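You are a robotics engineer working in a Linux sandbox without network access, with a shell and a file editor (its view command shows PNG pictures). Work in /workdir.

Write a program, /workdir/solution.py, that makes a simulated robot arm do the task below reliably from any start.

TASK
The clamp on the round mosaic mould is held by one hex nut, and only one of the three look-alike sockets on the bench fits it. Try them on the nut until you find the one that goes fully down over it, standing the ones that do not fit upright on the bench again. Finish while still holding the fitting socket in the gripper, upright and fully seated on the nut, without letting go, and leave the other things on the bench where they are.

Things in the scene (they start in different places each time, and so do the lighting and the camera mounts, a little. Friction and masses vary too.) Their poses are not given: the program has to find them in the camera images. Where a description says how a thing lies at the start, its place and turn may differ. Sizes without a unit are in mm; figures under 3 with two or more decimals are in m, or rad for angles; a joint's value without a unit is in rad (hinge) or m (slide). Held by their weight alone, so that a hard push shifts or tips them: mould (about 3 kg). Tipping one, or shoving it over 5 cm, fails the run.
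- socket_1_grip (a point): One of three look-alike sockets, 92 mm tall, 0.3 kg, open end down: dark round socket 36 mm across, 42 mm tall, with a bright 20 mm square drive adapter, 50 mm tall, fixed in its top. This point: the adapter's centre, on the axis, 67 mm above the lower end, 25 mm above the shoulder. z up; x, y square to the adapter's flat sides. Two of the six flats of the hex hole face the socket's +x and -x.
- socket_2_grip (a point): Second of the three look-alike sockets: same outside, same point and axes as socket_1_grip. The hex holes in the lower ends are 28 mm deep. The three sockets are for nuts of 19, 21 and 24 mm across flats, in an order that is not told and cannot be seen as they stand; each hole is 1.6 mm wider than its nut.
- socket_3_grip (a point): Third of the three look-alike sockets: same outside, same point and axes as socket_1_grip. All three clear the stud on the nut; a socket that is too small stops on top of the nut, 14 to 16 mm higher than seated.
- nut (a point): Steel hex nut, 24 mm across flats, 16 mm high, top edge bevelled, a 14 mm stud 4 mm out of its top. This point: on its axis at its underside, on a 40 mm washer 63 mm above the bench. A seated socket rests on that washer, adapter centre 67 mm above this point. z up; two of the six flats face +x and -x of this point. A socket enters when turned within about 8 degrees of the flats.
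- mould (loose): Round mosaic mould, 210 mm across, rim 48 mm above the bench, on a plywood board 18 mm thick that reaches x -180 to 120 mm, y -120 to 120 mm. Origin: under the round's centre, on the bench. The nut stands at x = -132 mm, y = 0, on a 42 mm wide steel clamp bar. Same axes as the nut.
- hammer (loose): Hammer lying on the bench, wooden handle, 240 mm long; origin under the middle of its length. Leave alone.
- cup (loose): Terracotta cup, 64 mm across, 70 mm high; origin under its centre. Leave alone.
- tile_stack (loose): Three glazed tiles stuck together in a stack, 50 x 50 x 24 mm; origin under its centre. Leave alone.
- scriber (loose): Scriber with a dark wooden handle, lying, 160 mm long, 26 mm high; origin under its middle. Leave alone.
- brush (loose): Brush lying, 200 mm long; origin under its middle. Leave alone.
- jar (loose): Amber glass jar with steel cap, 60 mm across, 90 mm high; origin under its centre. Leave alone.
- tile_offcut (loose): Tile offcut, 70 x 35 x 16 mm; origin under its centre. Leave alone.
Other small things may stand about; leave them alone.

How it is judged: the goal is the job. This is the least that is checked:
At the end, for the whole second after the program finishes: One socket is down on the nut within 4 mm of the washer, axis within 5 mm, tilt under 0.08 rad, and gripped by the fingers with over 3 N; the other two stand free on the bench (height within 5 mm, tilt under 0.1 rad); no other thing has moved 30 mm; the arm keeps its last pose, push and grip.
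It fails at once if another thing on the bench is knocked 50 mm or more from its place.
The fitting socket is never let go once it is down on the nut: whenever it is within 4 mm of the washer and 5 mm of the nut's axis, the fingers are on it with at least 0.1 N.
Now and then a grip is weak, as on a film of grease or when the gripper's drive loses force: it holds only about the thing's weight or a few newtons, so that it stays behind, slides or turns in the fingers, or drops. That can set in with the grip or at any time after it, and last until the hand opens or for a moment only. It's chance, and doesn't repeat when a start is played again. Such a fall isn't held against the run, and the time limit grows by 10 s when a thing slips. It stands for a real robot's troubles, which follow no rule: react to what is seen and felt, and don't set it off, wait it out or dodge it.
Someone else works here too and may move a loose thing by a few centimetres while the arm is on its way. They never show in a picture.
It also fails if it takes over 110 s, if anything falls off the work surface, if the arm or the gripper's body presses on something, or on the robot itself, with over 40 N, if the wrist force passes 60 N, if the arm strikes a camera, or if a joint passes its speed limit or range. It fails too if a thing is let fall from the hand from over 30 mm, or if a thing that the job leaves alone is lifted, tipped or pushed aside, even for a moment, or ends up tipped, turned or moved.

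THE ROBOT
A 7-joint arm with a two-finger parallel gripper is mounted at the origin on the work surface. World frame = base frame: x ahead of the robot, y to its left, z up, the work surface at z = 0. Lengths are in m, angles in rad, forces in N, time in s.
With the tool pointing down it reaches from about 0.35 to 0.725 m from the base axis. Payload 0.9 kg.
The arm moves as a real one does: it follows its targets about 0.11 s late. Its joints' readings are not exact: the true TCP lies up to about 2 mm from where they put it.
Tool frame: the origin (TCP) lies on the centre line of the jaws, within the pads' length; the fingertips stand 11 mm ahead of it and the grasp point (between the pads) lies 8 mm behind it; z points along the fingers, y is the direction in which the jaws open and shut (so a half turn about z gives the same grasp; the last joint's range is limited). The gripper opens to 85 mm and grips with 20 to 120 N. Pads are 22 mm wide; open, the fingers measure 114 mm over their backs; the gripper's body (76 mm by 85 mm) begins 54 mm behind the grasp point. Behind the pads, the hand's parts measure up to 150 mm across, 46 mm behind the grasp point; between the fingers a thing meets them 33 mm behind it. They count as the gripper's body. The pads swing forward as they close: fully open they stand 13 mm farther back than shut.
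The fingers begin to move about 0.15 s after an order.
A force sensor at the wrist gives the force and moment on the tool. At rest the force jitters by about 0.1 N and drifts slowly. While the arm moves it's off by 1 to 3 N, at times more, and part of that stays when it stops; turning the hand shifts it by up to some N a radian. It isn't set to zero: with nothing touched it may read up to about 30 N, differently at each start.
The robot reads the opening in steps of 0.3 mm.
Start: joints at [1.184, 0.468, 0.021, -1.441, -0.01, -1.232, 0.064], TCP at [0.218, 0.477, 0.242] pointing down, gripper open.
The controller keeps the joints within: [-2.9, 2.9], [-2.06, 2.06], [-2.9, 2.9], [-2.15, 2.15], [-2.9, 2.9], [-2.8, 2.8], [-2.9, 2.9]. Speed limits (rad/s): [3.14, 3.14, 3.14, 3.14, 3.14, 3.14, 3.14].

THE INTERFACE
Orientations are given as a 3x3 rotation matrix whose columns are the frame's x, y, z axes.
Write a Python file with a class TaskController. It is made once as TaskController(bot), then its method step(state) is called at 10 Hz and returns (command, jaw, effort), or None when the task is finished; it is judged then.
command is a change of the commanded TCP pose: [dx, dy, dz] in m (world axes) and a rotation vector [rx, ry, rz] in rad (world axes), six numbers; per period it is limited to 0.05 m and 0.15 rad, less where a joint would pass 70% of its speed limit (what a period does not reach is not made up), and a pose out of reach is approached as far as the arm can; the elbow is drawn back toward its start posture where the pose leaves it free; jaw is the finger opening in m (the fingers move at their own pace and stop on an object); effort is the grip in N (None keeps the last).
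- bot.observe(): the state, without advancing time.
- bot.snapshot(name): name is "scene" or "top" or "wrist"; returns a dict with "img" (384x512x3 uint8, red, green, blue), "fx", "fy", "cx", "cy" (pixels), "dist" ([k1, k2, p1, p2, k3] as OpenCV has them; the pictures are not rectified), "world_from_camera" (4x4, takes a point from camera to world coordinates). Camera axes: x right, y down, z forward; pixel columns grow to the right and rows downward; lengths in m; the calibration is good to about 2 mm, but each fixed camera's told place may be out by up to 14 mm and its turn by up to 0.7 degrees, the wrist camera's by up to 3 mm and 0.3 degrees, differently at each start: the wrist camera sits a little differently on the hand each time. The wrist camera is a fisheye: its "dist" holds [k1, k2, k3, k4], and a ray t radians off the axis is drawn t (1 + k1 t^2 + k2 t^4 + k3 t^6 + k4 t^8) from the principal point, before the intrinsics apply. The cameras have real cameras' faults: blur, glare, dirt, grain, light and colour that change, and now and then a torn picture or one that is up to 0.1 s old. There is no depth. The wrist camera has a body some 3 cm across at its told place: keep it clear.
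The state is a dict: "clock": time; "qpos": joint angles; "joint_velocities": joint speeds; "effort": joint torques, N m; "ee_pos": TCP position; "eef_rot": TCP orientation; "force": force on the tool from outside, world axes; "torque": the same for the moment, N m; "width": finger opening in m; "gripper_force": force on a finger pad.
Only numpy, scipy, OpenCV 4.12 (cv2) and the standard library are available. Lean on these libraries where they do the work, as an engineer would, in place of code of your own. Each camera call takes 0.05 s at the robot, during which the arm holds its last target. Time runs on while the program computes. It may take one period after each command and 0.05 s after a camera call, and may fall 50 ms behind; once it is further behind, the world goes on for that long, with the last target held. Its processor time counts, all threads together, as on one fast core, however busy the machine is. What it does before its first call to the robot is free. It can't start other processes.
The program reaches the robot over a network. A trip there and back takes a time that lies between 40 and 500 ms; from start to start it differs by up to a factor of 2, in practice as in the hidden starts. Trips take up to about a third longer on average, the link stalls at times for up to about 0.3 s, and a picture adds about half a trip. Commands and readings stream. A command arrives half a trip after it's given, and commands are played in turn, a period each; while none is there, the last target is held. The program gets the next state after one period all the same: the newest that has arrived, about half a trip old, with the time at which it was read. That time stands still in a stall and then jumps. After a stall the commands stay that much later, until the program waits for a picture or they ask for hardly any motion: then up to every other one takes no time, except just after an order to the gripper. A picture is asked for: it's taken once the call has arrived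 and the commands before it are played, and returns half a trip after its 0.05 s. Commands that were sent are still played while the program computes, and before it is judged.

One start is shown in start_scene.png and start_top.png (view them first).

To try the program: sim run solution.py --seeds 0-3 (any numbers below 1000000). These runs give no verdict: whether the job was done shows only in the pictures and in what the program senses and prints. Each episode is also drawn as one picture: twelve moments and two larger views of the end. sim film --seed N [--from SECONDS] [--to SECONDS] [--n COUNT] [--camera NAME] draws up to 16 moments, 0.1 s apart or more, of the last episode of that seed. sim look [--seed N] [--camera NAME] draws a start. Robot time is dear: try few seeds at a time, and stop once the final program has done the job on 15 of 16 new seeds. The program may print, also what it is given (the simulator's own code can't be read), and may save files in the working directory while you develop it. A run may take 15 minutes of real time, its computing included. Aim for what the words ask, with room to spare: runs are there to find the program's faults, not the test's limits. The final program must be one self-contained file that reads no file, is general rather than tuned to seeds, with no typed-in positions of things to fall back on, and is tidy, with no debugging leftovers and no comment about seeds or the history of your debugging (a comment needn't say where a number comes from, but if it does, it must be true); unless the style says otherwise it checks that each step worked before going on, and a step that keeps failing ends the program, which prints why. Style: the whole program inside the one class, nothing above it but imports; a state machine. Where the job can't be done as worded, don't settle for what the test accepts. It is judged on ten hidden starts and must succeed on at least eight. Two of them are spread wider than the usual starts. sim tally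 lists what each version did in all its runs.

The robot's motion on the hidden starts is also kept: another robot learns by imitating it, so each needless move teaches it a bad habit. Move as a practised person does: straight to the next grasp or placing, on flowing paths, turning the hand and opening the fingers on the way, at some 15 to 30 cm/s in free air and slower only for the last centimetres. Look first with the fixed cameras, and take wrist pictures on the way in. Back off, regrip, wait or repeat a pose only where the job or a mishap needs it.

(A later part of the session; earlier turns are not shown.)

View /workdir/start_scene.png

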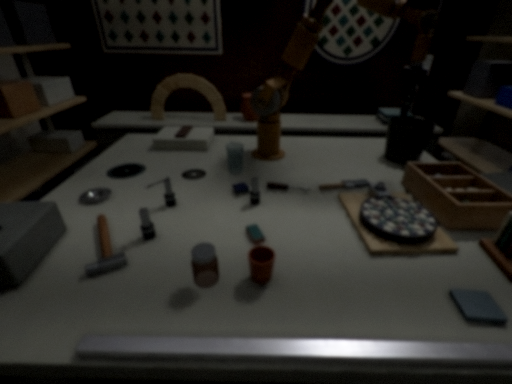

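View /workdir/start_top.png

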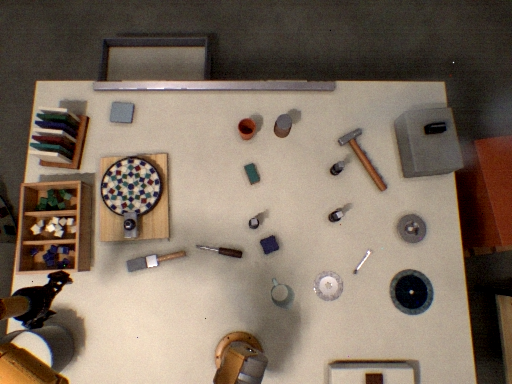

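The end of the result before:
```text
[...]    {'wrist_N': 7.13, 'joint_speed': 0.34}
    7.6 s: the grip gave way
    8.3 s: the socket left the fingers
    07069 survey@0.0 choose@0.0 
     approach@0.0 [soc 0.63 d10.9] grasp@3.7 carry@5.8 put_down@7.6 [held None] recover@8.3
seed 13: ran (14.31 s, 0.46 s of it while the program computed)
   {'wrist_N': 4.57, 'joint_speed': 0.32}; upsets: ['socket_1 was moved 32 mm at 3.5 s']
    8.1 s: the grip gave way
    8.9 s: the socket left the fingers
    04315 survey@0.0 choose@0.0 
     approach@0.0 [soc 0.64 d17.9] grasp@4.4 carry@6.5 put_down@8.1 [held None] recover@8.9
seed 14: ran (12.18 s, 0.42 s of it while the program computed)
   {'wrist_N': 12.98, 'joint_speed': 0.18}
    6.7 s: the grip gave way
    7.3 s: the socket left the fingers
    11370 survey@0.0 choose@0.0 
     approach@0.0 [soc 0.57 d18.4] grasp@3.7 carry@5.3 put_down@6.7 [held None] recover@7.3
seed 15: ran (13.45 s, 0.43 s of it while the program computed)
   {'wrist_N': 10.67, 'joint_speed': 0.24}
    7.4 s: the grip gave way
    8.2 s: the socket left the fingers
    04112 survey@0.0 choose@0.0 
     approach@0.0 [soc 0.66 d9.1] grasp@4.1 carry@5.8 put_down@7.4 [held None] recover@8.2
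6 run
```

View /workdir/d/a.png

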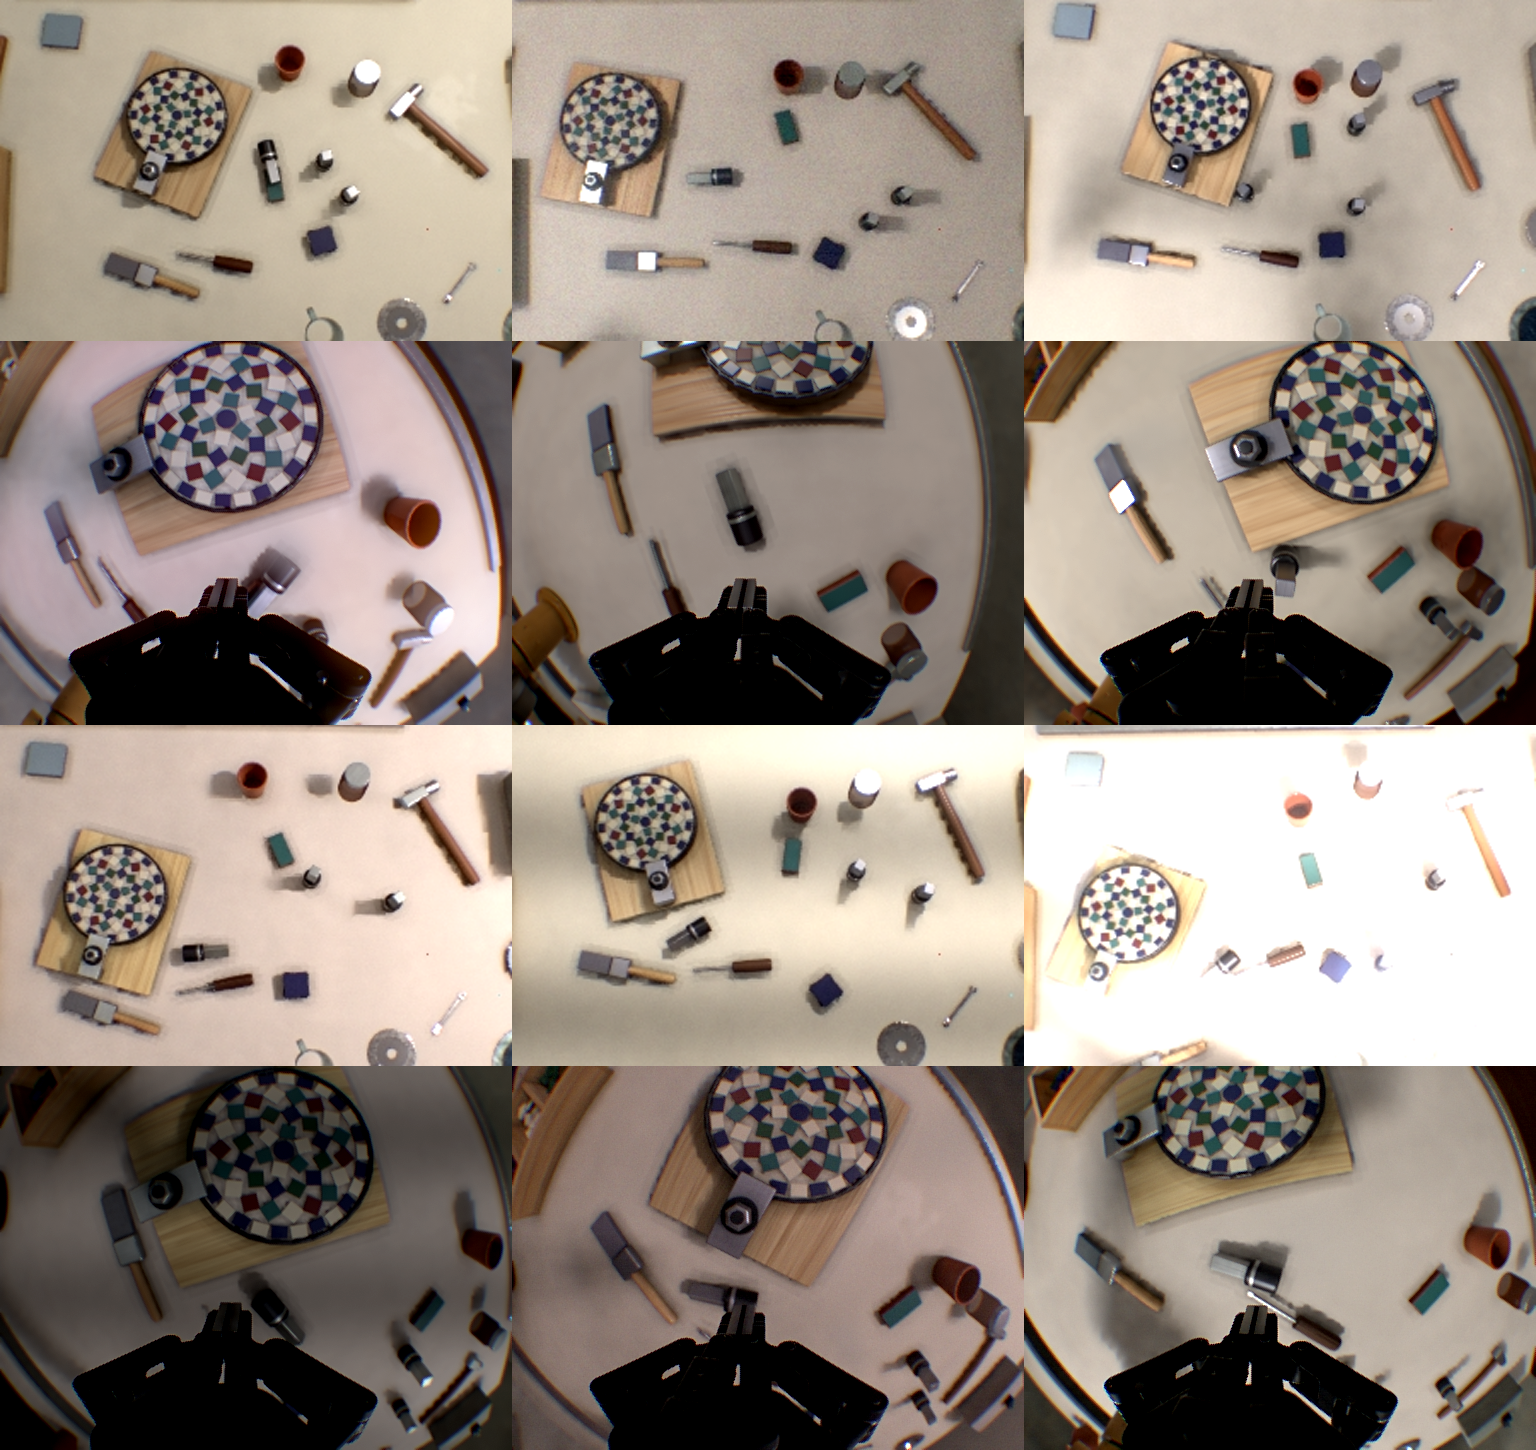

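```bash
cd /workdir; cat > k.py <<'E'
import pickle,glob,numpy as np,cv2,time
from scipy.spatial.transform import Rotation as Ro
from scipy.optimize import least_squares
np.set_printoptions(precision=3,suppress=True,linewidth=170)
L=[l for f in glob.glob('d/r_*.pkl')+glob.glob('d/e3*') for l in pickle.load(open(f,'rb'))['log'][::10]]
def fk(q,g):
    R=np.eye(3); p=np.zeros(3); ax=['z','y','z','y','z','y','z']; sg=[1,1,1,-1,1,-1,1]
    for i in range(7):
        if i in(1,3,5): p=p+R@np.array([g[4+i//2],0,g[i//2]])
        R=R@Ro.from_euler(ax[i],sg[i]*q[i]).as_matrix()
    return p+R[:,2]*g[3],R
r=least_squares(lambda g:np.r_[np.concatenate([fk(l['qpos'],g)[0]-l['ee_pos'] for l in L]),1e-3*(g[3]-.35)],[.3,.4,.4,.3,0,0,0]); print(r.x,np.abs(r.fun).max())
print(fk(L[5]['qpos'],r.x)[1],L[5]['eef_rot']); Q=np.array([l['qpos'] for l in L]); print(Q.min(0),Q.max(0))
from solution import TaskController as T
class A(T):
    def fallen_edges(s,eye):
        parts=[]
        for k in(1,-1):
            parts+=[s.line((-.044,k*.018,.018),(-.007,k*.018,.018),10,-k),s.line((0,k*.0105,.02),(.044,k*.0105,.018),10,0)]
        a=np.linspace(-.9,.9,6)
        for x,pol in((-.046,-1),(-.0175,1),(-.0097,-1),(-.004,0)):
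            parts.append(np.c_[0*a+x,.018*np.sin(a),.018+.018*np.cos(a),0*a,np.cos(a),-np.sin(a),0*a+pol])
        parts.append(s.line((.046,-.009,.022),(.046,.009,.022),6,0))
        return np.vstack(parts)
c=A(None); ims=[]
for f in sorted(glob.glob('d/r_*.pkl')):
    D=pickle.load(open(f,'rb')); p=D['pics'][-2]; pos=p['world_from_camera'][:3,3]*[1,1,0]; t=time.time()
    q,y,s=c.match(p,c.fallen_edges,pos,0,.14,np.pi); t=time.time()-t; u=c.match(p,c.socket_edges,pos,0,.14,.78); print(q,y,s,t,u[2])
    a=cv2.resize(p['img'][...,::-1],None,fx=3,fy=3,interpolation=cv2.INTER_CUBIC); a=(255*(a/a.max())**.6).astype(np.uint8)
    for w in c.project(p,c.placed(c.fallen_edges,pos,q,y)[:,:3]): cv2.circle(a,tuple((w*3+1).astype(int).tolist()),1,(0,255,0),-1)
    ims.append(a[330:900,480:1050])
cv2.imwrite('d/a.png',np.vstack([np.hstack(ims[:3]),np.hstack(ims[3:])]))
E
python3 k.py
```

View /workdir/d/a.png

```text
[-2.514  0.458  0.361 -2.495 -0.006 -0.002  0.028] 0.040180511423784315
[[-0.753 -0.658 -0.001]
 [-0.658  0.753  0.   ]
 [ 0.001  0.001 -1.   ]] [[ 0.753  0.658 -0.001]
 [ 0.658 -0.753  0.   ]
 [-0.001 -0.001 -1.   ]]
[-0.643  0.27  -0.302 -1.96  -0.143 -1.369 -1.553] [ 1.184  0.989  0.175 -0.902  0.21  -0.63   0.064]
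[0.61  0.141 0.   ] 2.9800000000000004 0.17702244453378446 1.3515000343322754 0.32025416664842965
[0.532 0.104 0.   ] 1.6099999999999999 0.6972847526464249 1.244307279586792 0.20120356955829227
[0.646 0.233 0.   ] 0.11 0.22936099779799665 1.1931724548339844 0.6113457655881428
[0.425 0.125 0.   ] 1.68 0.35820318682975455 1.2047646045684814 0.25041374790835536
[0.465 0.144 0.   ] 2.06 0.2821026157475954 1.1836555004119873 0.30535748047342937
[0.398 0.12  0.   ] 2.25 0.4816965754909785 1.381725788116455 0.23265699689782837
```

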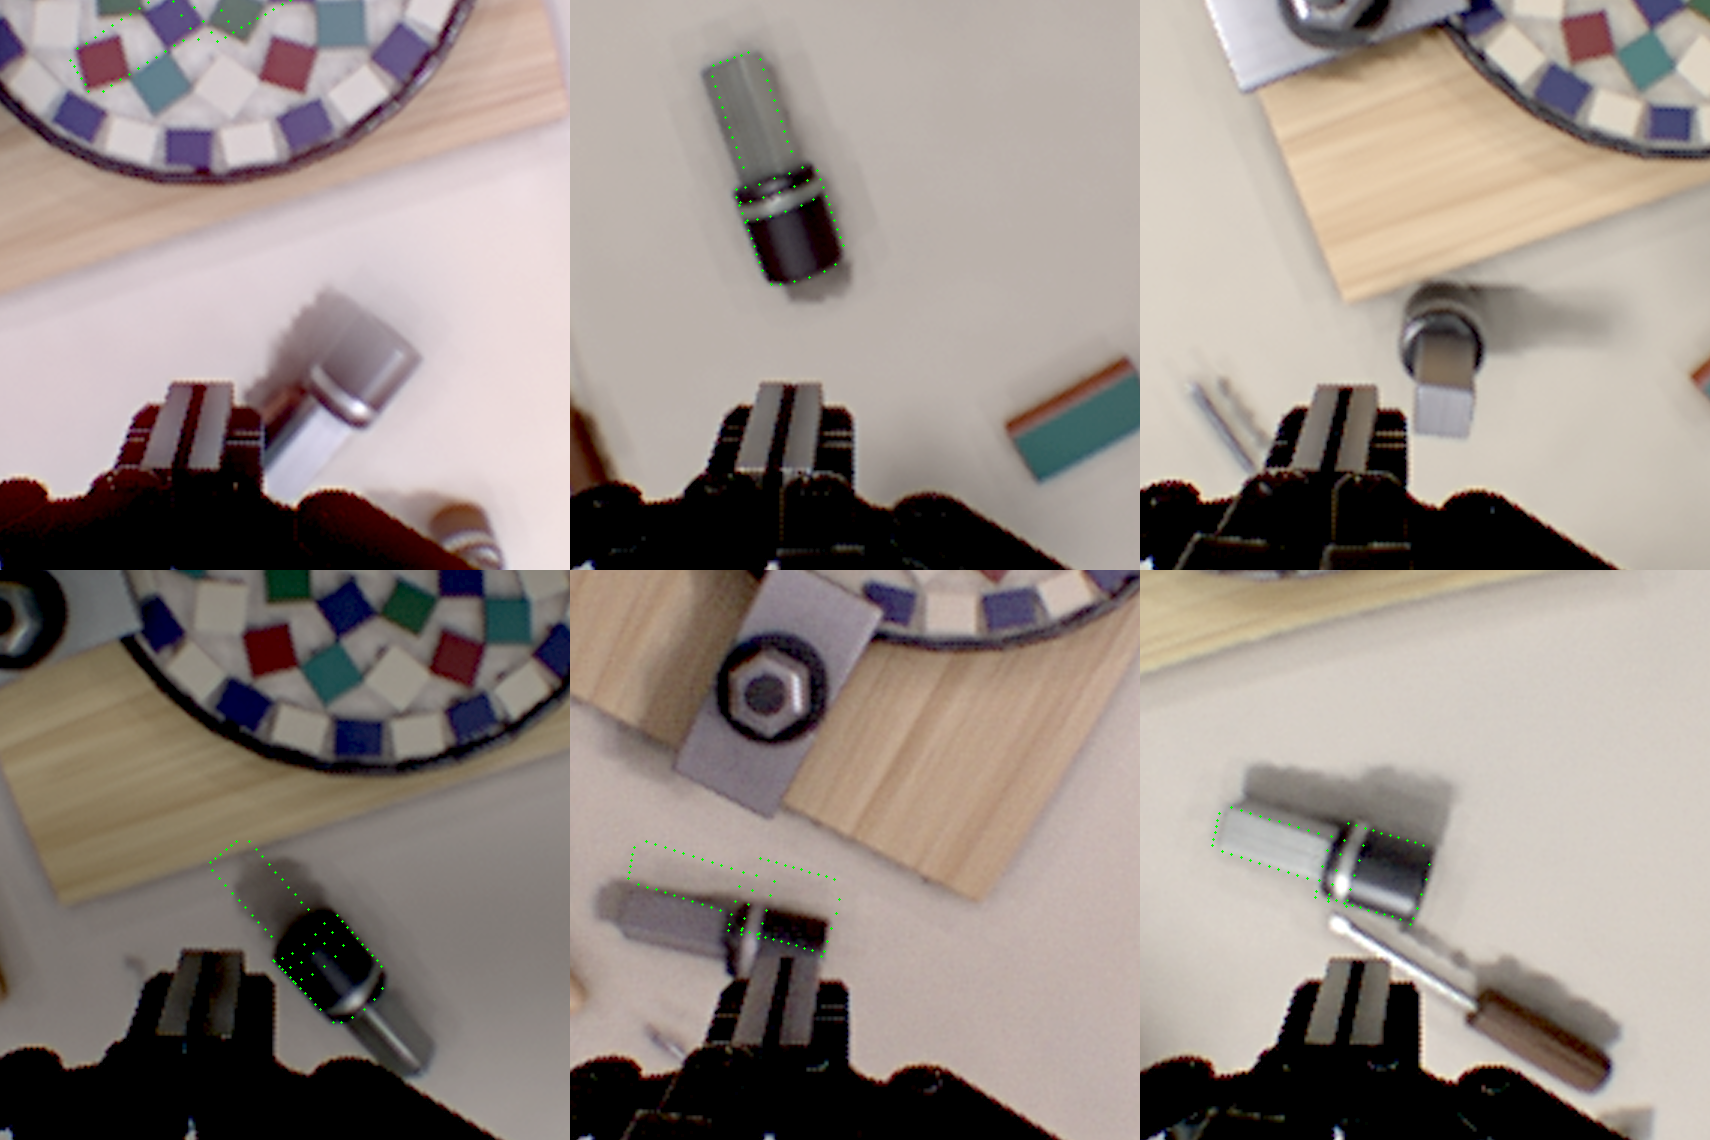

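```bash
cd /workdir; cat > k2.py <<'E'
import pickle,glob,numpy as np,cv2
from scipy.spatial.transform import Rotation as Ro
from scipy.optimize import least_squares
from det import project
np.set_printoptions(precision=3,suppress=True,linewidth=170)
L=[l for f in glob.glob('d/r_*.pkl')+glob.glob('d/e3*') for l in pickle.load(open(f,'rb'))['log'][::15]]
def fk(q,g,sg):
    R=np.eye(3); p=np.zeros(3); ax='zyzyzyz'
    for i in range(7):
        if i in(1,3,5): p=p+R@np.array([g[4+i//2],g[7+i//2],g[i//2]])
        if i==6: p=p+R@np.array([g[10],0,0])
        R=R@Ro.from_euler(ax[i],sg[i]*q[i]).as_matrix()
    return p+R[:,2]*g[3]
for sg in([1,1,1,-1,1,-1,1],[1,1,-1,-1,-1,-1,1]):
    r=least_squares(lambda g:np.r_[np.concatenate([fk(l['qpos'],g,sg)-l['ee_pos'] for l in L]),1e-1*(g[3]-.35),1e-2*g[4:]],[.3,.4,.4,.3]+[0]*7); print(r.x,np.abs(r.fun).max())
p=pickle.load(open('d/p01.pkl','rb'))
for z in(.24,.4,.5,.55,.6,.65): print(z,project(p['scene'],[.218,.477,z]))
cv2.imwrite('d/a.png',cv2.resize(p['scene']['img'][:180,230:480,::-1],None,fx=4,fy=4,interpolation=cv2.INTER_CUBIC))
E
python3 k2.py
```

View /workdir/d/a.png

```text
[ 0.304  0.441  0.343  0.341  0.    -0.    -0.     0.071 -0.056 -0.044  0.   ] 0.0009352926214401092
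[ 0.227  0.444  0.343  0.27   0.533 -0.007 -0.002 -0.159  0.062  0.072  0.532] 0.036881041078461185
0.24 [409.113 115.813]
0.4 [424.239  65.973]
0.5 [435.29   29.558]
0.55 [441.373   9.516]
0.6 [447.878 -11.919]
0.65 [454.852 -34.897]
```

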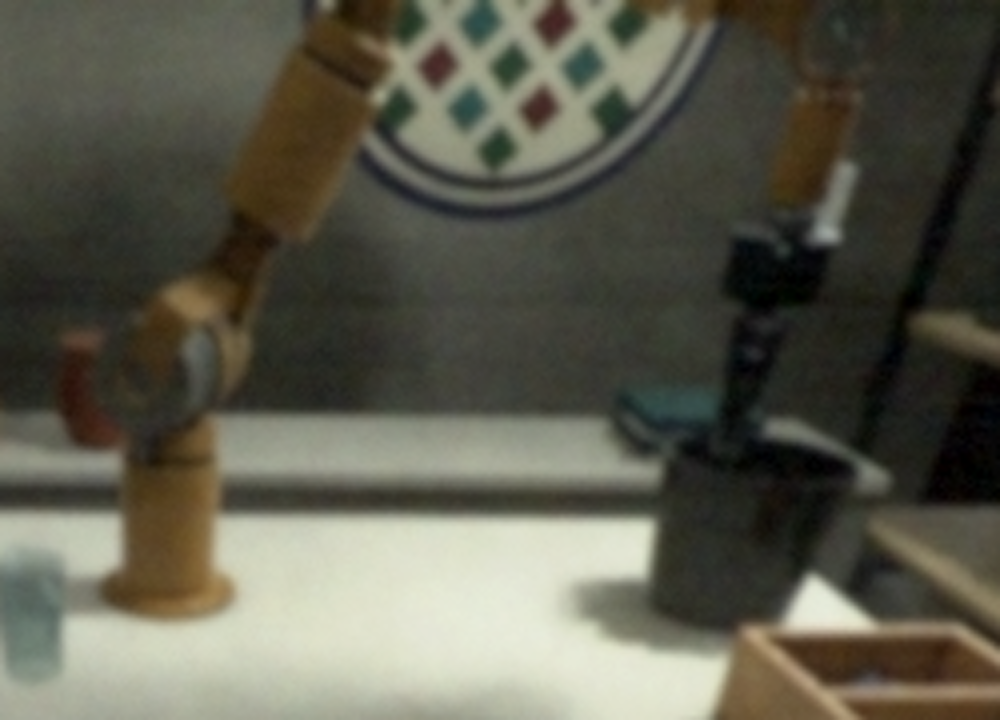

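```bash
cd /workdir; python3 - <<'E'
s=open('solution.py').read()
def rep(a,b):
    global s
    assert s.count(a)==1,a
    s=s.replace(a,b)
def between(a,b,new):
    global s
    i=s.index(a); j=s.index(b,i); s=s[:i]+new+s[j:]
between('    """Tries the sockets','    # ------------------------------------------------------------------ wrist camera','''    """Tries the sockets on the nut one by one and ends holding the one that seats.

    A state machine: each state is a generator that yields one hand pose per period and returns
    the name of the next state (None ends the program). A pose is (x, y, z, yaw, pitch); at zero
    pitch the tool points down, and a positive pitch leans the hand toward its camera side.

        survey -> choose -> approach -> grasp -> carry -> try_on -> finish
                    ^                                       |
                    +--------------- put_down <- lift_off <-+

    A socket whose grip fails is put down and gripped anew. One that leaves the fingers goes
    through recover and search, and through turn_fallen and stand_up if it lies on its side.
    """

    # Heights above the bench, m.
    WASHER_Z = 0.063
    STUD_Z = 0.083
    ON_NUT_Z = 0.078        # lower end of a socket that stands on top of the nut
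    ENTERED_Z = 0.072       # a lower end below this has gone over the nut
    GRIP_Z = 0.061          # TCP above the socket's lower end
    LOOK_Z = 0.16
    CARRY_Z = 0.175

    OPEN = 0.042            # m
    GRIP = 60.0             # N
    PUSH = 8.0              # N
    SPEED = 0.28            # m/s
    ACCEL = 0.8             # m/s^2
    PERIOD = 0.1            # s
    PATH_SCALE = np.array([1, 1, 1, 0.2, 0.35])    # m of path per unit of each pose coordinate
    PICK_LEAN = 0.56        # rad, the hand's pitch when it takes a fallen socket
    STAND_LEAN = 1.06       # rad, the other way, when it stands that socket up

    def __init__(self, bot):
        cv2.setNumThreads(1)
        self.bot = bot
        self.machine = self.run()
        self.now = None         # newest robot state
        self.pose = None        # commanded pose
        self.rotation = None    # commanded orientation
        self.jaw = 0.085
        self.mount = None       # wrist camera in the tool frame, as told
        self.nut = None
        self.sockets = []       # stop: height at which it stopped on the nut, None while untried
        self.spares = []        # weaker socket candidates from the top camera
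        self.pots = []          # centres of tall round things: cup, jar
        self.socket = None      # the one being worked on
        self.held = None        # its lower end in the tool frame
        self.slipped = False    # it has slid in the present grip
        self.last_held_at = None
        self.fallen = None      # middle and direction of a socket on its side
        self.rest_force = None
        self.second_round = False
        self.faults = Counter()

    # ------------------------------------------------------------------ state machine

    def step(self, state):
        self.now = state
        if self.pose is None:
            self.take_measured_pose()
        if self.jaw == 0 and not self.empty():
            self.last_held_at = state["ee_pos"] * [1, 1, 0]
        pose = next(self.machine, None)
        if pose is None:
            return None
        rotation = self.hand_rotation(pose)
        turn = Rotation.from_matrix(rotation @ self.rotation.T).as_rotvec()
        command = np.r_[pose[:3] - self.pose[:3], turn]
        self.pose, self.rotation = pose, rotation
        return command, self.jaw, self.GRIP

    def run(self):
        state = "survey"
        while state:
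            state = yield from getattr(self, state)()

    def give_up(self, why):
        print(f"{self.now['clock']:.1f} s: giving up: {why}")

    def retry(self, why, state, limit=4):
        """Counts a fault and goes on with state, or ends the program if the fault keeps coming."""
        self.faults[why] += 1
        if self.faults[why] > limit:
            return self.give_up(f"{why}, {self.faults[why]} times")
        print(f"{self.now['clock']:.1f} s: {why}")
        return state

    def survey(self):
        """Finds the nut, the sockets and their tall neighbours with the top camera."""
        if self.mount is None:
            hand = np.eye(4)
            hand[:3, :3], hand[:3, 3] = self.now["eef_rot"], self.now["ee_pos"]
            self.mount = np.linalg.inv(hand) @ self.bot.snapshot("wrist")["world_from_camera"]
        top = self.bot.snapshot("top")
        centre = self.find_mould(top)
        nut, contrast = self.find_nut(top, centre)
        places, merit = self.find_sockets(top, centre)
        seen = len(places) >= 3 and contrast > 0.02
        if not seen or (not self.faults and (merit[2] < 0.15 or contrast < 0.06)):
            yield self.pose
            return self.retry("the top picture is unclear", "survey", 6)
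        self.nut = SimpleNamespace(pos=nut, yaw=self.bearing(centre - nut), measured=False)
        self.sockets = [SimpleNamespace(pos=p, yaw=None, home=p, home_yaw=None, stop=None) for p in places[:3]]
        self.spares = list(places[3:])
        self.pots = self.find_pots(top, places[:3])
        return "choose"

    def choose(self):
        """Takes the untried socket nearest the nut; if none is left, allows one more round."""
        yield from ()
        if self.next_socket():
            self.socket = self.next_socket()
        elif self.second_round:
            return self.give_up("no socket went down over the nut in two rounds")
        else:
            self.second_round = True
            self.socket = min(self.sockets, key=lambda s: (s is self.socket, s.stop))
            for s in self.sockets:
                s.stop = None
        return "approach"

    def approach(self):
        """Moves over the socket, opening on the way, and measures it with the wrist camera."""
        s = self.socket
        yaw = self.socket_heading(s.pos) if s.yaw is None else self.grasp_yaw(s)
        self.jaw = self.OPEN
        yield from self.move(self.route(self.behind(s.pos, yaw, 0.01, s.pos[2] + self.LOOK_Z)), blend=0.045)
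        for reach in (0.055, 0.09):
            picture, _ = yield from self.look()
            if self.locate_socket(picture, s, reach):
                return "grasp" if s.stop is None or s.pos[2] > 0 else "choose"
        if s.yaw is None and self.spares:
            s.pos = self.spares.pop(0)
            return self.retry("no socket at the place the top camera gave", "choose")
        self.last_held_at = s.pos * [1, 1, 0]
        return self.retry("the socket does not stand where it should", "search")

    def grasp(self):
        """Comes down around the adapter, turning to its flats, and closes on it."""
        s = self.socket
        yaw = self.grasp_yaw(s)
        if s.pos[2] == 0:
            s.home, s.home_yaw = s.pos, yaw
        descent = [self.at(s.pos, s.pos[2] + z, yaw) for z in (0.122, self.GRIP_Z)]
        yield from self.move(descent, blend=0.015, slow=(0.025, 0.1))
        if not (yield from self.close(s.pos[2])):
            yield from self.release()
            return self.retry("no firm grip on the adapter", "approach")
        return "carry" if s.stop is None else "put_down"

    def carry(self):
        """Brings the socket to just short of the nut, where one picture shows them both."""
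        nut = self.nut
        yaw = self.nearest(nut.yaw, np.pi / 6, self.bearing(nut.pos) + 0.55)
        view = self.behind(nut.pos, yaw, 0.05 if nut.measured else 0.06, self.CARRY_Z)
        arrived = yield from self.move(self.route(view), abort=self.grip_failing)
        for reach in (0.055, 0.055, 0.1):
            if arrived:
                picture, hand = yield from self.look(settle=1)
            if not arrived or self.grip_failing():
                return self.retry("the grip gave way", "put_down", 6)
            pos, yaw, score = self.match(picture, self.nut_edges, nut.pos, nut.yaw, reach, turn=0.13)
            if score < 0.3:
                continue
            nut.pos, nut.yaw, nut.measured = pos, yaw, True
            if (pos - hand[:3, 3]) @ hand[:3, 0] < 0.036:
                return self.retry("the socket hides the nut", "carry")
            held = self.locate_held(picture, hand)
            if held is None or score < 0.4:
                continue
            slide = held[2] - self.held[2]
            if abs(held[0]) > 0.005 or slide > 0.022:
                return self.retry("the socket has moved in the fingers", "put_down")
            self.slipped |= abs(slide) > 0.005
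            self.held = held if abs(slide) > 0.005 else self.at_known_depth(held)
            self.rest_force = self.now["force"]
            return "try_on"
        return self.retry("socket and nut are not both seen clearly", "put_down", 3)

    def try_on(self):
        """Presses the socket onto the nut at the two turns, 30 degrees apart, at which it may fit.

        The square adapter does not show which pair of its sides the flats of the hole face.
        """
        s, nut = self.socket, self.nut
        yaw = self.nearest(nut.yaw, np.pi / 6, self.pose[3])
        centred = nut.pos - self.hand_rotation(self.at(nut.pos, 0, yaw)) @ self.held
        margin = 0.004 * self.slipped
        descent = [self.at(centred, self.held[2] + self.STUD_Z + dz + margin, yaw) for dz in (0.013, -0.002)]
        yield from self.move(descent, blend=0.02, slow=(0.008, 0.04))
        stops = []
        for twist in (0, np.copysign(np.pi / 6, s.home_yaw - yaw)):
            if twist:
                tcp = self.now["ee_pos"]
                yield from self.move([self.at(tcp, tcp[2] + 0.002, y) for y in (yaw, yaw + twist)], blend=0.003)
            rests = yield from self.press(self.WASHER_Z)
            if self.empty():
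                return "recover"
            if self.lower_end() < self.ENTERED_Z + 0.001:
                yield from self.measure_slide()
                if rests and self.lower_end() < self.WASHER_Z + 0.0045:
                    return "finish"
            stops.append(self.lower_end())
        only_one_left = all(o.stop is not None for o in self.sockets if o is not s)
        doubt = "the socket may be off centre"
        if (only_one_left or min(stops) > self.STUD_Z - 0.001) and self.faults[doubt] < 2:
            return self.retry(doubt, "lift_off")
        s.stop = min(stops)
        return "lift_off"

    def finish(self):
        """Ends with the socket held down on the washer under a light push."""
        excess = self.now["force"][2] - self.rest_force[2] - self.PUSH
        yield self.pose + [0, 0, np.clip(0.0001 * excess, 0, 0.001), 0, 0]
        for _ in range(20):
            if self.now["gripper_force"] > 3 and not self.empty():
                print(f"{self.now['clock']:.1f} s: the socket is seated and held")
                return None
            yield self.pose
        return self.give_up("the socket is seated but the fingers do not hold it")

    def lift_off(self):
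        """Before leaving the nut, renews a failing grip on a misfit while the nut still bears it."""
        if self.socket.stop is None:
            return "carry"
        if self.slipped or self.grip_failing():
            z, tcp = self.lower_end(), self.now["ee_pos"]
            yield from self.release()
            yield from self.move([self.at(tcp, z + self.GRIP_Z, self.pose[3])])
            yield from self.close(z)
            return self.retry("the grip gave way on the nut", "lift_off")
        return "put_down"

    def put_down(self):
        """Stands the socket where it came from, checking on the way in how it hangs."""
        s = self.socket
        if np.linalg.norm(self.pose[:2] - s.home[:2]) > 0.003:
            yield from self.move(self.route(self.at(s.home, self.CARRY_Z, s.home_yaw)), blend=0.03, abort=self.empty)
        held = None
        for settle in (0, 2):
            if held is None and not self.empty():
                picture, hand = yield from self.look(settle)
                held = self.locate_held(picture, hand)
        if self.empty():
            return "recover"
        self.rest_force = self.now["force"]
        following = self.next_socket()
        if s.stop is not None and following and np.linalg.norm(following.pos - s.home) < 0.2:
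            self.locate_socket(picture, following, 0.035)

        if held is not None and np.abs(held - self.held).max() < 0.005:
            gap = -0.0005
        else:
            gap, self.held = 0.005, np.array([0, 0, self.GRIP_Z + 0.035]) if held is None else held
        yield from self.move([self.at(s.home, self.held[2] + gap, s.home_yaw)], slow=(0.008, 0.05))
        down = gap < 0 and (yield from self.until(lambda: self.lower_end() < 0.002, 8))
        down = down or (yield from self.press(-0.025))
        if self.empty():
            return "recover"
        if not down:
            return self.retry("the socket does not reach the bench", "put_down", 1)
        if not (yield from self.release()):
            return self.give_up("the fingers do not open")
        s.pos, s.yaw = s.home, s.home_yaw
        return "approach" if s.stop is None or gap > 0 else "choose"

    def recover(self):
        """A socket lost while it stood on the bench or the nut is sought there first."""
        yield from ()
        self.jaw = self.OPEN
        state = "search"
        for place in (self.socket.home, self.nut.pos + [0, 0, self.ON_NUT_Z]):
            if np.linalg.norm((place - self.last_held_at)[:2]) < 0.015:
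                self.socket.pos, state = place, "approach"
        return self.retry("the socket has left the fingers", state)

    def search(self):
        """Looks straight down around where the socket was lost, for one standing or on its side."""
        s = self.socket
        others = [o.pos for o in self.sockets if o is not s]
        onward = self.nut.pos - s.home
        onward *= 0.12 / np.linalg.norm(onward)
        for place in self.last_held_at + np.outer([0, 1, -1], onward):
            picture = yield from self.look_down_at(place, 0.22)
            pos, yaw, standing = self.match(picture, self.socket_edges, place, 0, 0.13, np.pi / 4, others)
            *fallen, lying = self.match(picture, self.fallen_edges, place, 0, 0.13, np.pi, others + [self.nut.pos])
            if standing > max(lying, 0.43):
                s.pos, s.yaw = pos, yaw
                return "approach"
            if lying > 0.3:
                picture = yield from self.look_down_at(fallen[0], 0.14)
                *self.fallen, lying = self.match(picture, self.fallen_edges, *fallen, 0.05, np.pi, others)
                if lying > 0.42:
                    return "stand_up" if self.lean_room(*self.fallen, self.PICK_LEAN) > 0.05 else "turn_fallen"
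        return self.give_up("the dropped socket cannot be found on the bench")

    def turn_fallen(self):
        """Turns a fallen socket on the spot until the hand can lean in over its adapter."""
        middle, direction = self.fallen
        wanted = self.best_lean(middle, direction, self.PICK_LEAN)
        turn = self.nearest(wanted - direction, 2 * np.pi, 0)
        yaw = self.nearest(direction, np.pi, self.bearing(middle) - turn / 2)

        def over_adapter(turned, z):
            return self.at(middle + 0.016 * self.yaw_matrix(direction + turned)[:, 0], z, yaw + turned)

        yield from self.move([over_adapter(0, 0.12), over_adapter(0, 0.016)], blend=0.02, slow=(0.025, 0.06))
        if (yield from self.close(0)):
            path = [over_adapter(0, 0.05), over_adapter(turn, 0.05), over_adapter(turn, 0.018)]
            yield from self.move(path, blend=0.015, slow=(0.015, 0.04))
        yield from self.release()
        self.last_held_at = middle
        return self.retry("the fallen socket had to be turned", "search", 3)

    def stand_up(self):
        """Takes a fallen socket with the hand leaning one way and stands it up leaning the other."""
        s = self.socket
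        middle, direction = self.fallen
        yaw = self.nearest(direction, 2 * np.pi, self.bearing(middle))
        pick = self.at(middle + 0.018 * self.yaw_matrix(yaw)[:, 0], 0.019, yaw, self.PICK_LEAN)
        lower_end = middle - 0.046 * self.yaw_matrix(yaw)[:, 0] + [0, 0, 0.018]
        in_hand = (lower_end - pick[:3]) @ self.hand_rotation(pick)
        path = [self.at(pick, 0.14, yaw), self.withdrawn(pick, 0.08), pick]
        yield from self.move(path, blend=0.03, slow=(0.025, 0.06))
        if not (yield from self.close(0)):
            yield from self.release()
            yield from self.move(path[1::-1], blend=0.03)
            self.last_held_at = middle
            return self.retry("no firm grip on the fallen socket", "search", 2)

        lean = self.best_lean(s.home, yaw + np.pi, self.STAND_LEAN)
        stand = self.at(s.home, 0, self.nearest(lean + np.pi, 2 * np.pi, self.bearing(s.home)), -self.STAND_LEAN)
        stand[:3] -= self.hand_rotation(stand) @ in_hand
        self.held = np.array([0, 0, stand[2]])
        path = [pick + [0, 0, 0.09, 0, 0], self.at(pick, 0.19, yaw), self.at(stand, 0.19, stand[3]),
                stand + [0, 0, 0.11, 0, 0], stand + [0, 0, 0.009, 0, 0]]
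        if (yield from self.move(path, blend=0.04, slow=(0.02, 0.05), abort=self.empty)):
            yield from self.wait(6)
            self.rest_force = self.now["force"]
            yield from self.press(0)
        dropped = self.empty()
        yield from self.release()
        clear = self.withdrawn(self.pose, 0.05)
        upright = self.at(clear, max(0.19, clear[2]), clear[3])
        yield from self.move([clear, self.at(upright, upright[2], *clear[3:]), upright], blend=0.03)
        s.pos = s.home
        return "recover" if dropped else "approach"

    # ------------------------------------------------------------------ planning

    def next_socket(self):
        untried = [s for s in self.sockets if s.stop is None]
        return min(untried, key=lambda s: np.linalg.norm(s.pos - self.nut.pos), default=None)

    def socket_heading(self, pos):
        """A hand yaw over the bench that has the camera leading the way to the nut."""
        return self.bearing(pos) + 0.9

    def tall_things(self, socket):
        """Places and radii of what stands as high as the fingers do when they hold the socket."""
        return [(o.pos, 0.014) for o in self.sockets if o is not socket] + [(p, 0.032) for p in self.pots]

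    def grasp_yaw(self, s):
        """The nearer of the adapter's two grasps, unless a tall neighbour is in the fingers' way."""
        heading = self.socket_heading(s.pos)
        first = self.nearest(s.yaw, np.pi / 2, heading)
        second = first + np.copysign(np.pi / 2, heading - 0.5 - first)

        def room(yaw):
            local = [(np.abs((p - s.pos) @ self.yaw_matrix(yaw))[:2], r) for p, r in self.tall_things(s)]
            return min(np.linalg.norm(np.maximum(p - [0.014, 0.043], 0)) - r for p, r in local)

        return second if room(first) < min(0.012, room(second) - 0.003) else first

    def lean_room(self, pos, direction, lean):
        """Free width beside a hand that leans from pos toward direction; negative if out of reach."""
        way = self.yaw_matrix(direction)[:, 0]
        wrist = np.linalg.norm(pos + 0.31 * np.sin(lean) * way)
        if not 0.41 < wrist < 0.74 or np.cos(direction - self.bearing(pos)) < -0.4:
            return -1.0
        things = self.tall_things(self.socket) + [(self.nut.pos, 0.03)]
        return min(np.linalg.norm(p - pos - way * np.clip((p - pos) @ way, 0.05, 0.18)) - r for p, r in things)

    def best_lean(self, pos, direction, lean):
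        """The direction to lean toward that has room and is closest to the given one."""
        turns = np.linspace(-np.pi, np.pi, 37)
        worth = [min(self.lean_room(pos, direction + t + d, lean) for d in (-0.1, 0.1)) for t in turns]
        return direction + turns[np.argmax(np.minimum(worth, 0.075) - 0.003 * np.abs(turns))]

    def route(self, goal):
        """Waypoints to goal: up to its height first, and not too close to the robot's base."""
        points = [goal]
        distance = np.linalg.norm(goal[:2] - self.pose[:2])
        middle = (self.pose + goal) / 2
        middle[2] = max(middle[2], goal[2])
        if distance > 0.2 and np.hypot(*middle[:2]) < 0.42:
            middle[:2] *= 0.42 / np.hypot(*middle[:2])
            points.insert(0, middle)
        if distance > 0.002 and self.pose[2] < min(goal[2] - 0.005, 0.155):
            points.insert(0, self.at(self.pose, goal[2], self.pose[3]))
        return points

    @staticmethod
    def at(place, z, yaw, pitch=0.0):
        return np.array([place[0], place[1], z, yaw, pitch])

    def behind(self, place, yaw, distance, z):
        return self.at(place - distance * self.yaw_matrix(yaw)[:, 0], z, yaw)

    def withdrawn(self, pose, distance):
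        return pose - np.r_[distance * self.hand_rotation(pose)[:, 2], 0, 0]

    @staticmethod
    def bearing(v):
        return np.arctan2(v[1], v[0])

    @staticmethod
    def nearest(angle, period, wanted):
        return angle + period * np.round((wanted - angle) / period)

    @staticmethod
    def yaw_matrix(yaw):
        return Rotation.from_euler("z", yaw).as_matrix()

    @staticmethod
    def hand_rotation(pose):
        return Rotation.from_euler("ZY", pose[3:]).as_matrix() * [1, -1, -1]

    # ------------------------------------------------------------------ motion and touch

    def take_measured_pose(self):
        self.rotation, tcp = self.now["eef_rot"], self.now["ee_pos"]
        self.pose = self.at(tcp, tcp[2], self.nearest(self.bearing(self.rotation[:, 0]), 2 * np.pi, self.bearing(tcp)))

    def wait(self, periods):
        for _ in range(periods):
            yield self.pose

    def until(self, done, periods):
        for _ in range(periods):
            if done():
                break
            yield self.pose
        return done()

    def move(self, waypoints, blend=0.055, slow=(0, 0), abort=None):
        """Flows through the waypoints; slow is (distance before the end, speed from there on).

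        Returns False after braking early because abort() came true.
        """
        corners = np.array([self.pose, *waypoints]) * self.PATH_SCALE
        path, u = [corners[:1]], np.linspace(0, 1, 25)[:, None]
        for a, b, c in zip(corners, corners[1:], corners[2:]):
            enter, leave = (b + d * min(0.5, blend / (np.linalg.norm(d) + 1e-9)) for d in (a - b, c - b))
            path.append((1 - u) ** 2 * enter + 2 * u * (1 - u) * b + u ** 2 * leave)
        path = np.vstack(path + [corners[-1:]])
        along = np.r_[0, np.cumsum(np.linalg.norm(np.diff(path, axis=0), axis=1))]
        if along[-1] < 1e-4:
            return True

        def point(distance):
            return np.stack([np.interp(distance, along, column) for column in path.T], -1)

        s, ds = np.linspace(0, along[-1], int(along[-1] / 0.002) + 5, retstep=True)
        bend = np.linalg.norm(np.gradient(np.gradient(point(s), ds, axis=0), ds, axis=0), axis=1)
        limit = np.minimum(self.SPEED ** 2, 1.2 * self.ACCEL / (bend + 1e-9))
        limit[s > s[-1] - slow[0]] = slow[1] ** 2
        limit[[0, -1]] = 0
        speed = np.sqrt((limit + 2 * self.ACCEL * np.abs(s[:, None] - s)).min(axis=1))
        time = np.r_[0, np.cumsum(2 * ds / (speed[1:] + speed[:-1]))]
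        marks = np.interp(np.linspace(0, time[-1], int(time[-1] / self.PERIOD) + 2), time, s)
        for done, mark in zip(marks, marks[1:]):
            if abort and abort():
                for share in (0.6, 0.85):
                    yield point(done + share * (mark - done)) / self.PATH_SCALE
                return False
            yield point(mark) / self.PATH_SCALE
        return True

    def look(self, settle=0):
        """Takes a wrist picture; returns it with the hand's pose at that moment.

        If the hand is far from its target, some commands were cut short: start from where it is.
        """
        yield from self.wait(settle)
        picture = self.bot.snapshot("wrist")
        if np.linalg.norm(self.hand_in(picture)[:3, 3] - self.pose[:3]) > 0.025:
            yield from self.wait(8)
            self.take_measured_pose()
            picture = self.bot.snapshot("wrist")
        self.now = self.bot.observe()
        return picture, self.hand_in(picture)

    def hand_in(self, picture):
        return picture["world_from_camera"] @ np.linalg.inv(self.mount)

    def look_down_at(self, place, z):
        view = self.behind(place, self.bearing(place) + np.pi / 2, self.mount[0, 3], z)
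        view[:2] *= np.clip(np.hypot(*view[:2]), 0.37, 0.71) / np.hypot(*view[:2])
        yield from self.move(self.route(view), blend=0.03)
        picture, _ = yield from self.look(settle=1)
        return picture

    def close(self, stands_at):
        """Grips the adapter of a socket whose lower end is at stands_at; True if the grip is firm."""
        self.jaw, self.slipped = 0.0, False
        firm = set()
        for _ in range(18):
            yield self.pose
            if self.grip_failing() or self.now["width"] > 0.0215:
                firm.clear()
                continue
            firm.add(self.now["clock"])
            if len(firm) == 2:
                break
        self.held = np.array([0, 0, self.now["ee_pos"][2] - stands_at])
        return len(firm) == 2

    def release(self):
        self.jaw = self.OPEN
        yield self.pose
        return (yield from self.until(lambda: self.now["width"] > 0.024, 20))

    def empty(self):
        return self.now["width"] < 0.016

    def grip_failing(self):
        return self.empty() or self.now["gripper_force"] < self.GRIP / 2

    def lower_end(self):
        return self.now["ee_pos"][2] - self.held[2]

    def press(self, floor):
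        """Lowers the socket, yielding sideways, until it rests under a light push; True if it does.

        The target leads the measured height by a few millimetres only, which bounds the force
        whatever the delay. floor is the height of the lowest surface the socket can meet.
        """
        lead, origin, heights = 0.0027, self.pose, {}
        for _ in range(150):
            force, z = self.now["force"] - self.rest_force, self.now["ee_pos"][2]
            heights[self.now["clock"]] = z
            recent = list(heights.values())[-4:]
            still = len(recent) == 4 and np.ptp(recent) < 0.0003
            if still and force[2] > 0.75 * self.PUSH:
                return True
            if self.empty() or self.lower_end() < floor - 0.018:
                return False

            pose = self.pose.copy()
            if force[2] < 3:
                lead = min(lead + 0.0002, 0.005) if still else max(lead - 0.0003, 0.0027)
                sliding_in = floor + 0.002 < self.lower_end() < self.ENTERED_Z
                pose[2] = np.clip(z - lead - 0.0008 * sliding_in, pose[2] - 0.0015, pose[2])
            else:
                pose[2] -= np.clip(0.00005 * (self.PUSH + 2 - force[2]), -0.0005, 0.0005)
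            sideways = np.linalg.norm(force[:2])
            if sideways > 1.5:
                pose[:2] += 0.00005 * min(sideways - 1, 8) * force[:2] / sideways
                pose[:2] = np.clip(pose[:2], origin[:2] - 0.004, origin[:2] + 0.004)
            yield pose
        return False

''')
rep("from types import","from collections import Counter\nfrom types import")
rep('''                if abs(held[2] - self.held[2]) > 0.003:
                    self.held = held
''','''                if abs(held[2] - self.held[2]) > 0.003:
                    self.held, self.slipped = held, True
''')
rep("    def nut_edges",'''    def fallen_edges(self, eye):
        """A socket on its side: origin under its middle, x toward the adapter."""
        facing = np.arctan2(eye[1], eye[2] - 0.018)

        def on_body(x, angle, radius=0.018):
            return np.c_[x + 0 * angle, radius * np.sin(angle), 0.018 + radius * np.cos(angle)]

        parts = []
        for side in (1, -1):
            outline = facing + side * np.pi / 2
            parts.append(self.line(*on_body(np.array([-0.044, -0.007]), np.full(2, outline)), 10, -side))
            parts.append(self.line(*on_body(np.array([0.002, 0.044]), np.full(2, outline), 0.0115), 10, 0))
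        around = facing + np.linspace(-0.9, 0.9, 6)
        tangent = np.c_[np.zeros(6), np.cos(around), -np.sin(around)]
        for x, radius, polarity in ((-0.046, 0.017, -1), (-0.0175, 0.018, 1), (-0.0097, 0.018, -1), (0.046, 0.008, 0)):
            parts.append(np.c_[on_body(x, around, radius), tangent, np.full(6, polarity)])
        return np.vstack(parts)

    def nut_edges''')
rep("levels = ((reach, 0.002, turn, 0.13)","levels = ((reach, max(0.002, reach / 45), turn, 0.13)")
open('solution.py','w').write(s)
h=open('harness.txt').read().replace("stand_up search","stand_up search turn_fallen"); open('harness.txt','w').write(h)
E
sed -i '/def recover/,$d' drop.txt; rm d/r_*; bash dev.sh 10-15 drop.txt
```

```text
seed 10: ran (47.87 s, 1.54 s of it while the program computed)
   {'wrist_N': 21.04, 'joint_speed': 0.38}
    7.2 s: the grip gave way
    7.6 s: the socket has left the fingers
    46.4 s: the socket is seated and held
    05861 survey@0.0 choose@0.0 
     approach@0.0 [soc 0.65 d4.1] grasp@3.8 carry@5.8 put_down@7.2 recover@7.6 search@7.6 [soc 0.57 d39.8] [fal 0.17 d95.0] 
     approach@9.2 [soc 0.58 d3.0] grasp@11.2 carry@12.8 [nut 0.63 d5.8] [held [-0.4 -1.7  0.4]] try_on@14.4 <press True 77.0 1.7s F[-4. -0. 15.] d[0.3 0.5]> <press True 78.9 0.5s F[ 1. -1.  7.] d[ 0.3 -0.4]> lift_off@18.3 put_down@18.3 [held [-0.7 -2.   0.7]] choose@21.4 
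     approach@21.4 [soc 0.59 d2.3] grasp@23.2 carry@25.2 [nut 0.61 d0.3] [held [ 1.  -1.4 -0. ]] try_on@27.8 <press True 78.5 1.5s F[-2.  1. 15.] d[0.3 0.2]> <press True 78.8 0.7s F[-3. -0. 17.] d[0.7 0.8]> lift_off@31.7 put_down@31.7 [held [ 0.9 -1.6 -0.2]] [soc 0.67 d1.8] choose@35.6 
     approach@35.6 [soc 0.66 d1.3] grasp@37.3 carry@38.9 [nut 0.62 d0.3] [held [-0.4 -1.7  0.2]] try_on@41.4 <press True 62.8 3.8s F[-3.  1. 14.] d[0.4 0.3]> [held [-0.3 -1.7  0. ]] finish@46.3
seed 11: ran (63.04 s, 3.81 s of it while the program computed)
   {'wrist_N': 22.6, 'joint_speed': 0.44}
    0.9 s: the top picture is unclear
    6.6 s: the grip gave way
    14.3 s: the grip gave way
    23.3 s: the grip gave way
    23.7 s: the socket has left the fingers
    31.5 s: the fallen socket had to be turned
    41.7 s: no firm grip on the fallen socket
    51.7 s: no firm grip on the fallen socket
    61.5 s: giving up: no firm grip on the fallen socket, 3 times
    13773 survey@0.0 survey@0.9 choose@0.9 
     approach@0.9 [soc 0.57 d14.6] grasp@4.6 carry@6.3 put_down@6.6 [held [1.  1.7 9. ]] <press True -16.3 3.8s F[-4.  2. 18.] d[0.6 0.4]> 
     approach@11.1 [soc 0.64 d1.9] grasp@12.4 carry@14.0 put_down@14.3 [held [0.3 2.  7. ]] <press True -15.0 3.7s F[-5.  3. 19.] d[ 0.7 -0. ]> 
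     approach@18.9 [soc 0.63 d1.3] grasp@20.1 carry@21.7 put_down@23.3 recover@23.7 search@23.7 [soc 0.33 d24.9] [fal 0.51 d58.2] [fal 0.48 d4.8] turn_fallen@26.9 search@31.5 [soc 0.26 d39.0] [fal 0.56 d10.2] [fal 0.60 d0.4] stand_up@35.6 search@41.7 [soc 0.42 d21.2] [fal 0.60 d2.8] [fal 0.62 d0.4] stand_up@45.3 search@51.7 [soc 0.43 d22.1] [fal 0.66 d2.4] [fal 0.66 d0.6] stand_up@55.2
seed 12: ran (42.82 s, 4.64 s of it while the program computed)
   {'wrist_N': 12.6, 'joint_speed': 0.4}
    7.6 s: the grip gave way
    8.0 s: the socket has left the fingers
    19.1 s: the fallen socket had to be turned
    26.5 s: the fallen socket had to be turned
    33.9 s: the fallen socket had to be turned
    41.3 s: giving up: the fallen socket had to be turned, 4 times
    07069 survey@0.0 choose@0.0 
     approach@0.0 [soc 0.62 d10.8] grasp@3.7 carry@5.8 put_down@7.6 recover@8.0 search@8.0 [soc 0.22 d121.2] [fal 0.29 d122.3] [soc 0.14 d86.5] [fal 0.22 d107.4] [soc 0.37 d33.1] [fal 0.73 d30.8] [fal 0.65 d0.7] turn_fallen@15.5 search@19.1 [soc 0.33 d30.4] [fal 0.67 d1.4] [fal 0.68 d0.6] turn_fallen@22.9 search@26.5 [soc 0.32 d30.8] [fal 0.69 d1.4] [fal 0.64 d0.4] turn_fallen@30.2 search@33.9 [soc 0.34 d31.1] [fal 0.68 d0.3] [fal 0.68 d0.4] turn_fallen@37.7
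seed 13: ran (86.85 s, 2.52 s of it while the program computed)
   {'wrist_N': 17.9, 'joint_speed': 0.41}; upsets: ['socket_1 was moved 32 mm at 3.5 s']
    8.0 s: the grip gave way
    8.4 s: the socket has left the fingers
    17.5 s: the fallen socket had to be turned
    85.3 s: the socket is seated and held
    04315 survey@0.0 choose@0.0 
     approach@0.0 [soc 0.64 d17.9] grasp@4.4 carry@6.4 put_down@8.0 recover@8.4 search@8.4 [soc 0.36 d56.3] [fal 0.55 d81.7] [fal 0.66 d0.4] turn_fallen@11.7 search@17.5 [soc 0.42 d31.6] [fal 0.67 d1.4] [fal 0.70 d0.4] stand_up@23.1 <press True -0.3 2.5s F[0. 0. 6.] d[ 0.3 -0.2]> 
     approach@38.9 [soc 0.74 d2.4] grasp@42.3 carry@44.1 [nut 0.63 d21.2] [held [-1.3  2.   0.1]] try_on@47.0 <press True 78.4 1.5s F[-3. -0. 11.] d[0.4 0.4]> <press True 78.6 1.0s F[-3.  0. 17.] d[1.  1.4]> lift_off@51.1 put_down@51.1 [held [-0.9  1.7 -1. ]] [soc 0.20 d29.7] choose@55.4 
     approach@55.4 [soc 0.56 d48.4] grasp@57.1 carry@59.1 [nut 0.64 d1.0] [held [ 1.3  2.3 -0.9]] try_on@62.3 <press True 79.0 1.7s F[-2. -0. 10.] d[0.6 0.4]> <press True 79.1 0.3s F[-0. -0.  9.] d[-0.3  1.7]> lift_off@66.0 put_down@66.0 [held [ 1.4  2.  -2.3]] [soc 0.68 d15.4] choose@70.8 
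     approach@70.8 [soc 0.64 d2.1] grasp@72.5 carry@74.2 [nut 0.64 d0.2] [held [-0.3  2.  -1.8]] try_on@77.5 <press True 76.2 2.3s F[-4. -2. 11.] d[0.2 0.2]> <press True 63.1 3.3s F[-1.  1.  9.] d[-1.1 -0.7]> [held [-1.1  1.8 -1.4]] finish@85.2
seed 14: ran (35.43 s, 2.58 s of it while the program computed)
   {'wrist_N': 13.03, 'joint_speed': 0.4}
    6.8 s: the grip gave way
    7.1 s: the socket has left the fingers
    16.1 s: no firm grip on the fallen socket
    25.1 s: no firm grip on the fallen socket
    34.0 s: giving up: no firm grip on the fallen socket, 3 times
    11370 survey@0.0 choose@0.0 
     approach@0.0 [soc 0.58 d18.4] grasp@3.7 carry@5.4 put_down@6.8 recover@7.1 search@7.1 [soc 0.33 d41.5] [fal 0.62 d71.1] [fal 0.58 d1.5] stand_up@10.4 search@16.1 [soc 0.36 d18.2] [fal 0.61 d2.4] [fal 0.59 d0.4] stand_up@19.3 search@25.1 [soc 0.33 d30.4] [fal 0.58 d1.8] [fal 0.59 d0.4] stand_up@28.2
seed 15: ran (47.85 s, 1.59 s of it while the program computed)
   {'wrist_N': 36.77, 'joint_speed': 0.35}
    7.4 s: the grip gave way
    7.8 s: the socket has left the fingers
    46.4 s: the socket is seated and held
    04112 survey@0.0 choose@0.0 
     approach@0.0 [soc 0.64 d9.1] grasp@4.1 carry@5.8 put_down@7.4 recover@7.8 search@7.8 [soc 0.59 d47.8] [fal 0.17 d121.7] 
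     approach@9.4 [soc 0.69 d3.5] grasp@11.4 carry@12.9 [nut 0.68 d11.2] [held [ 0.3 -2.3 -1.1]] try_on@14.9 <press True 76.9 1.6s F[-5. -2. 14.] d[-0.1 -0.2]> <press True 78.4 0.6s F[-2. -2.  9.] d[0.  0.9]> lift_off@18.7 put_down@18.7 [held [ 0.4 -2.3 -1.3]] [soc 0.40 d8.2] choose@21.9 
     approach@21.9 [soc 0.59 d6.9] grasp@23.5 carry@25.4 [nut 0.68 d1.2] [held [ 1.3 -2.  -1.4]] try_on@27.7 <press True 78.7 1.3s F[-2. -1. 13.] d[0.3 0.3]> <press True 78.5 0.8s F[-5. -2. 21.] d[0.7 1. ]> lift_off@31.5 put_down@31.5 [held [ 4.3 -2.  -9.7]] [soc 0.28 d6.9] <press True 9.6 0.5s F[-11.   6.  36.] d[1.  0.2]> 
     approach@35.5 [soc 0.69 d2.6] choose@36.5 
     approach@36.5 [soc 0.69 d6.4] grasp@37.6 carry@39.2 [nut 0.67 d0.0] [held [-0.3 -2.3 -0.2]] try_on@41.7 <press True 63.0 3.5s F[-5. -1. 14.] d[0.2 0.2]> [held [-0.4 -2.3 -0.3]] finish@46.3
6 run
```

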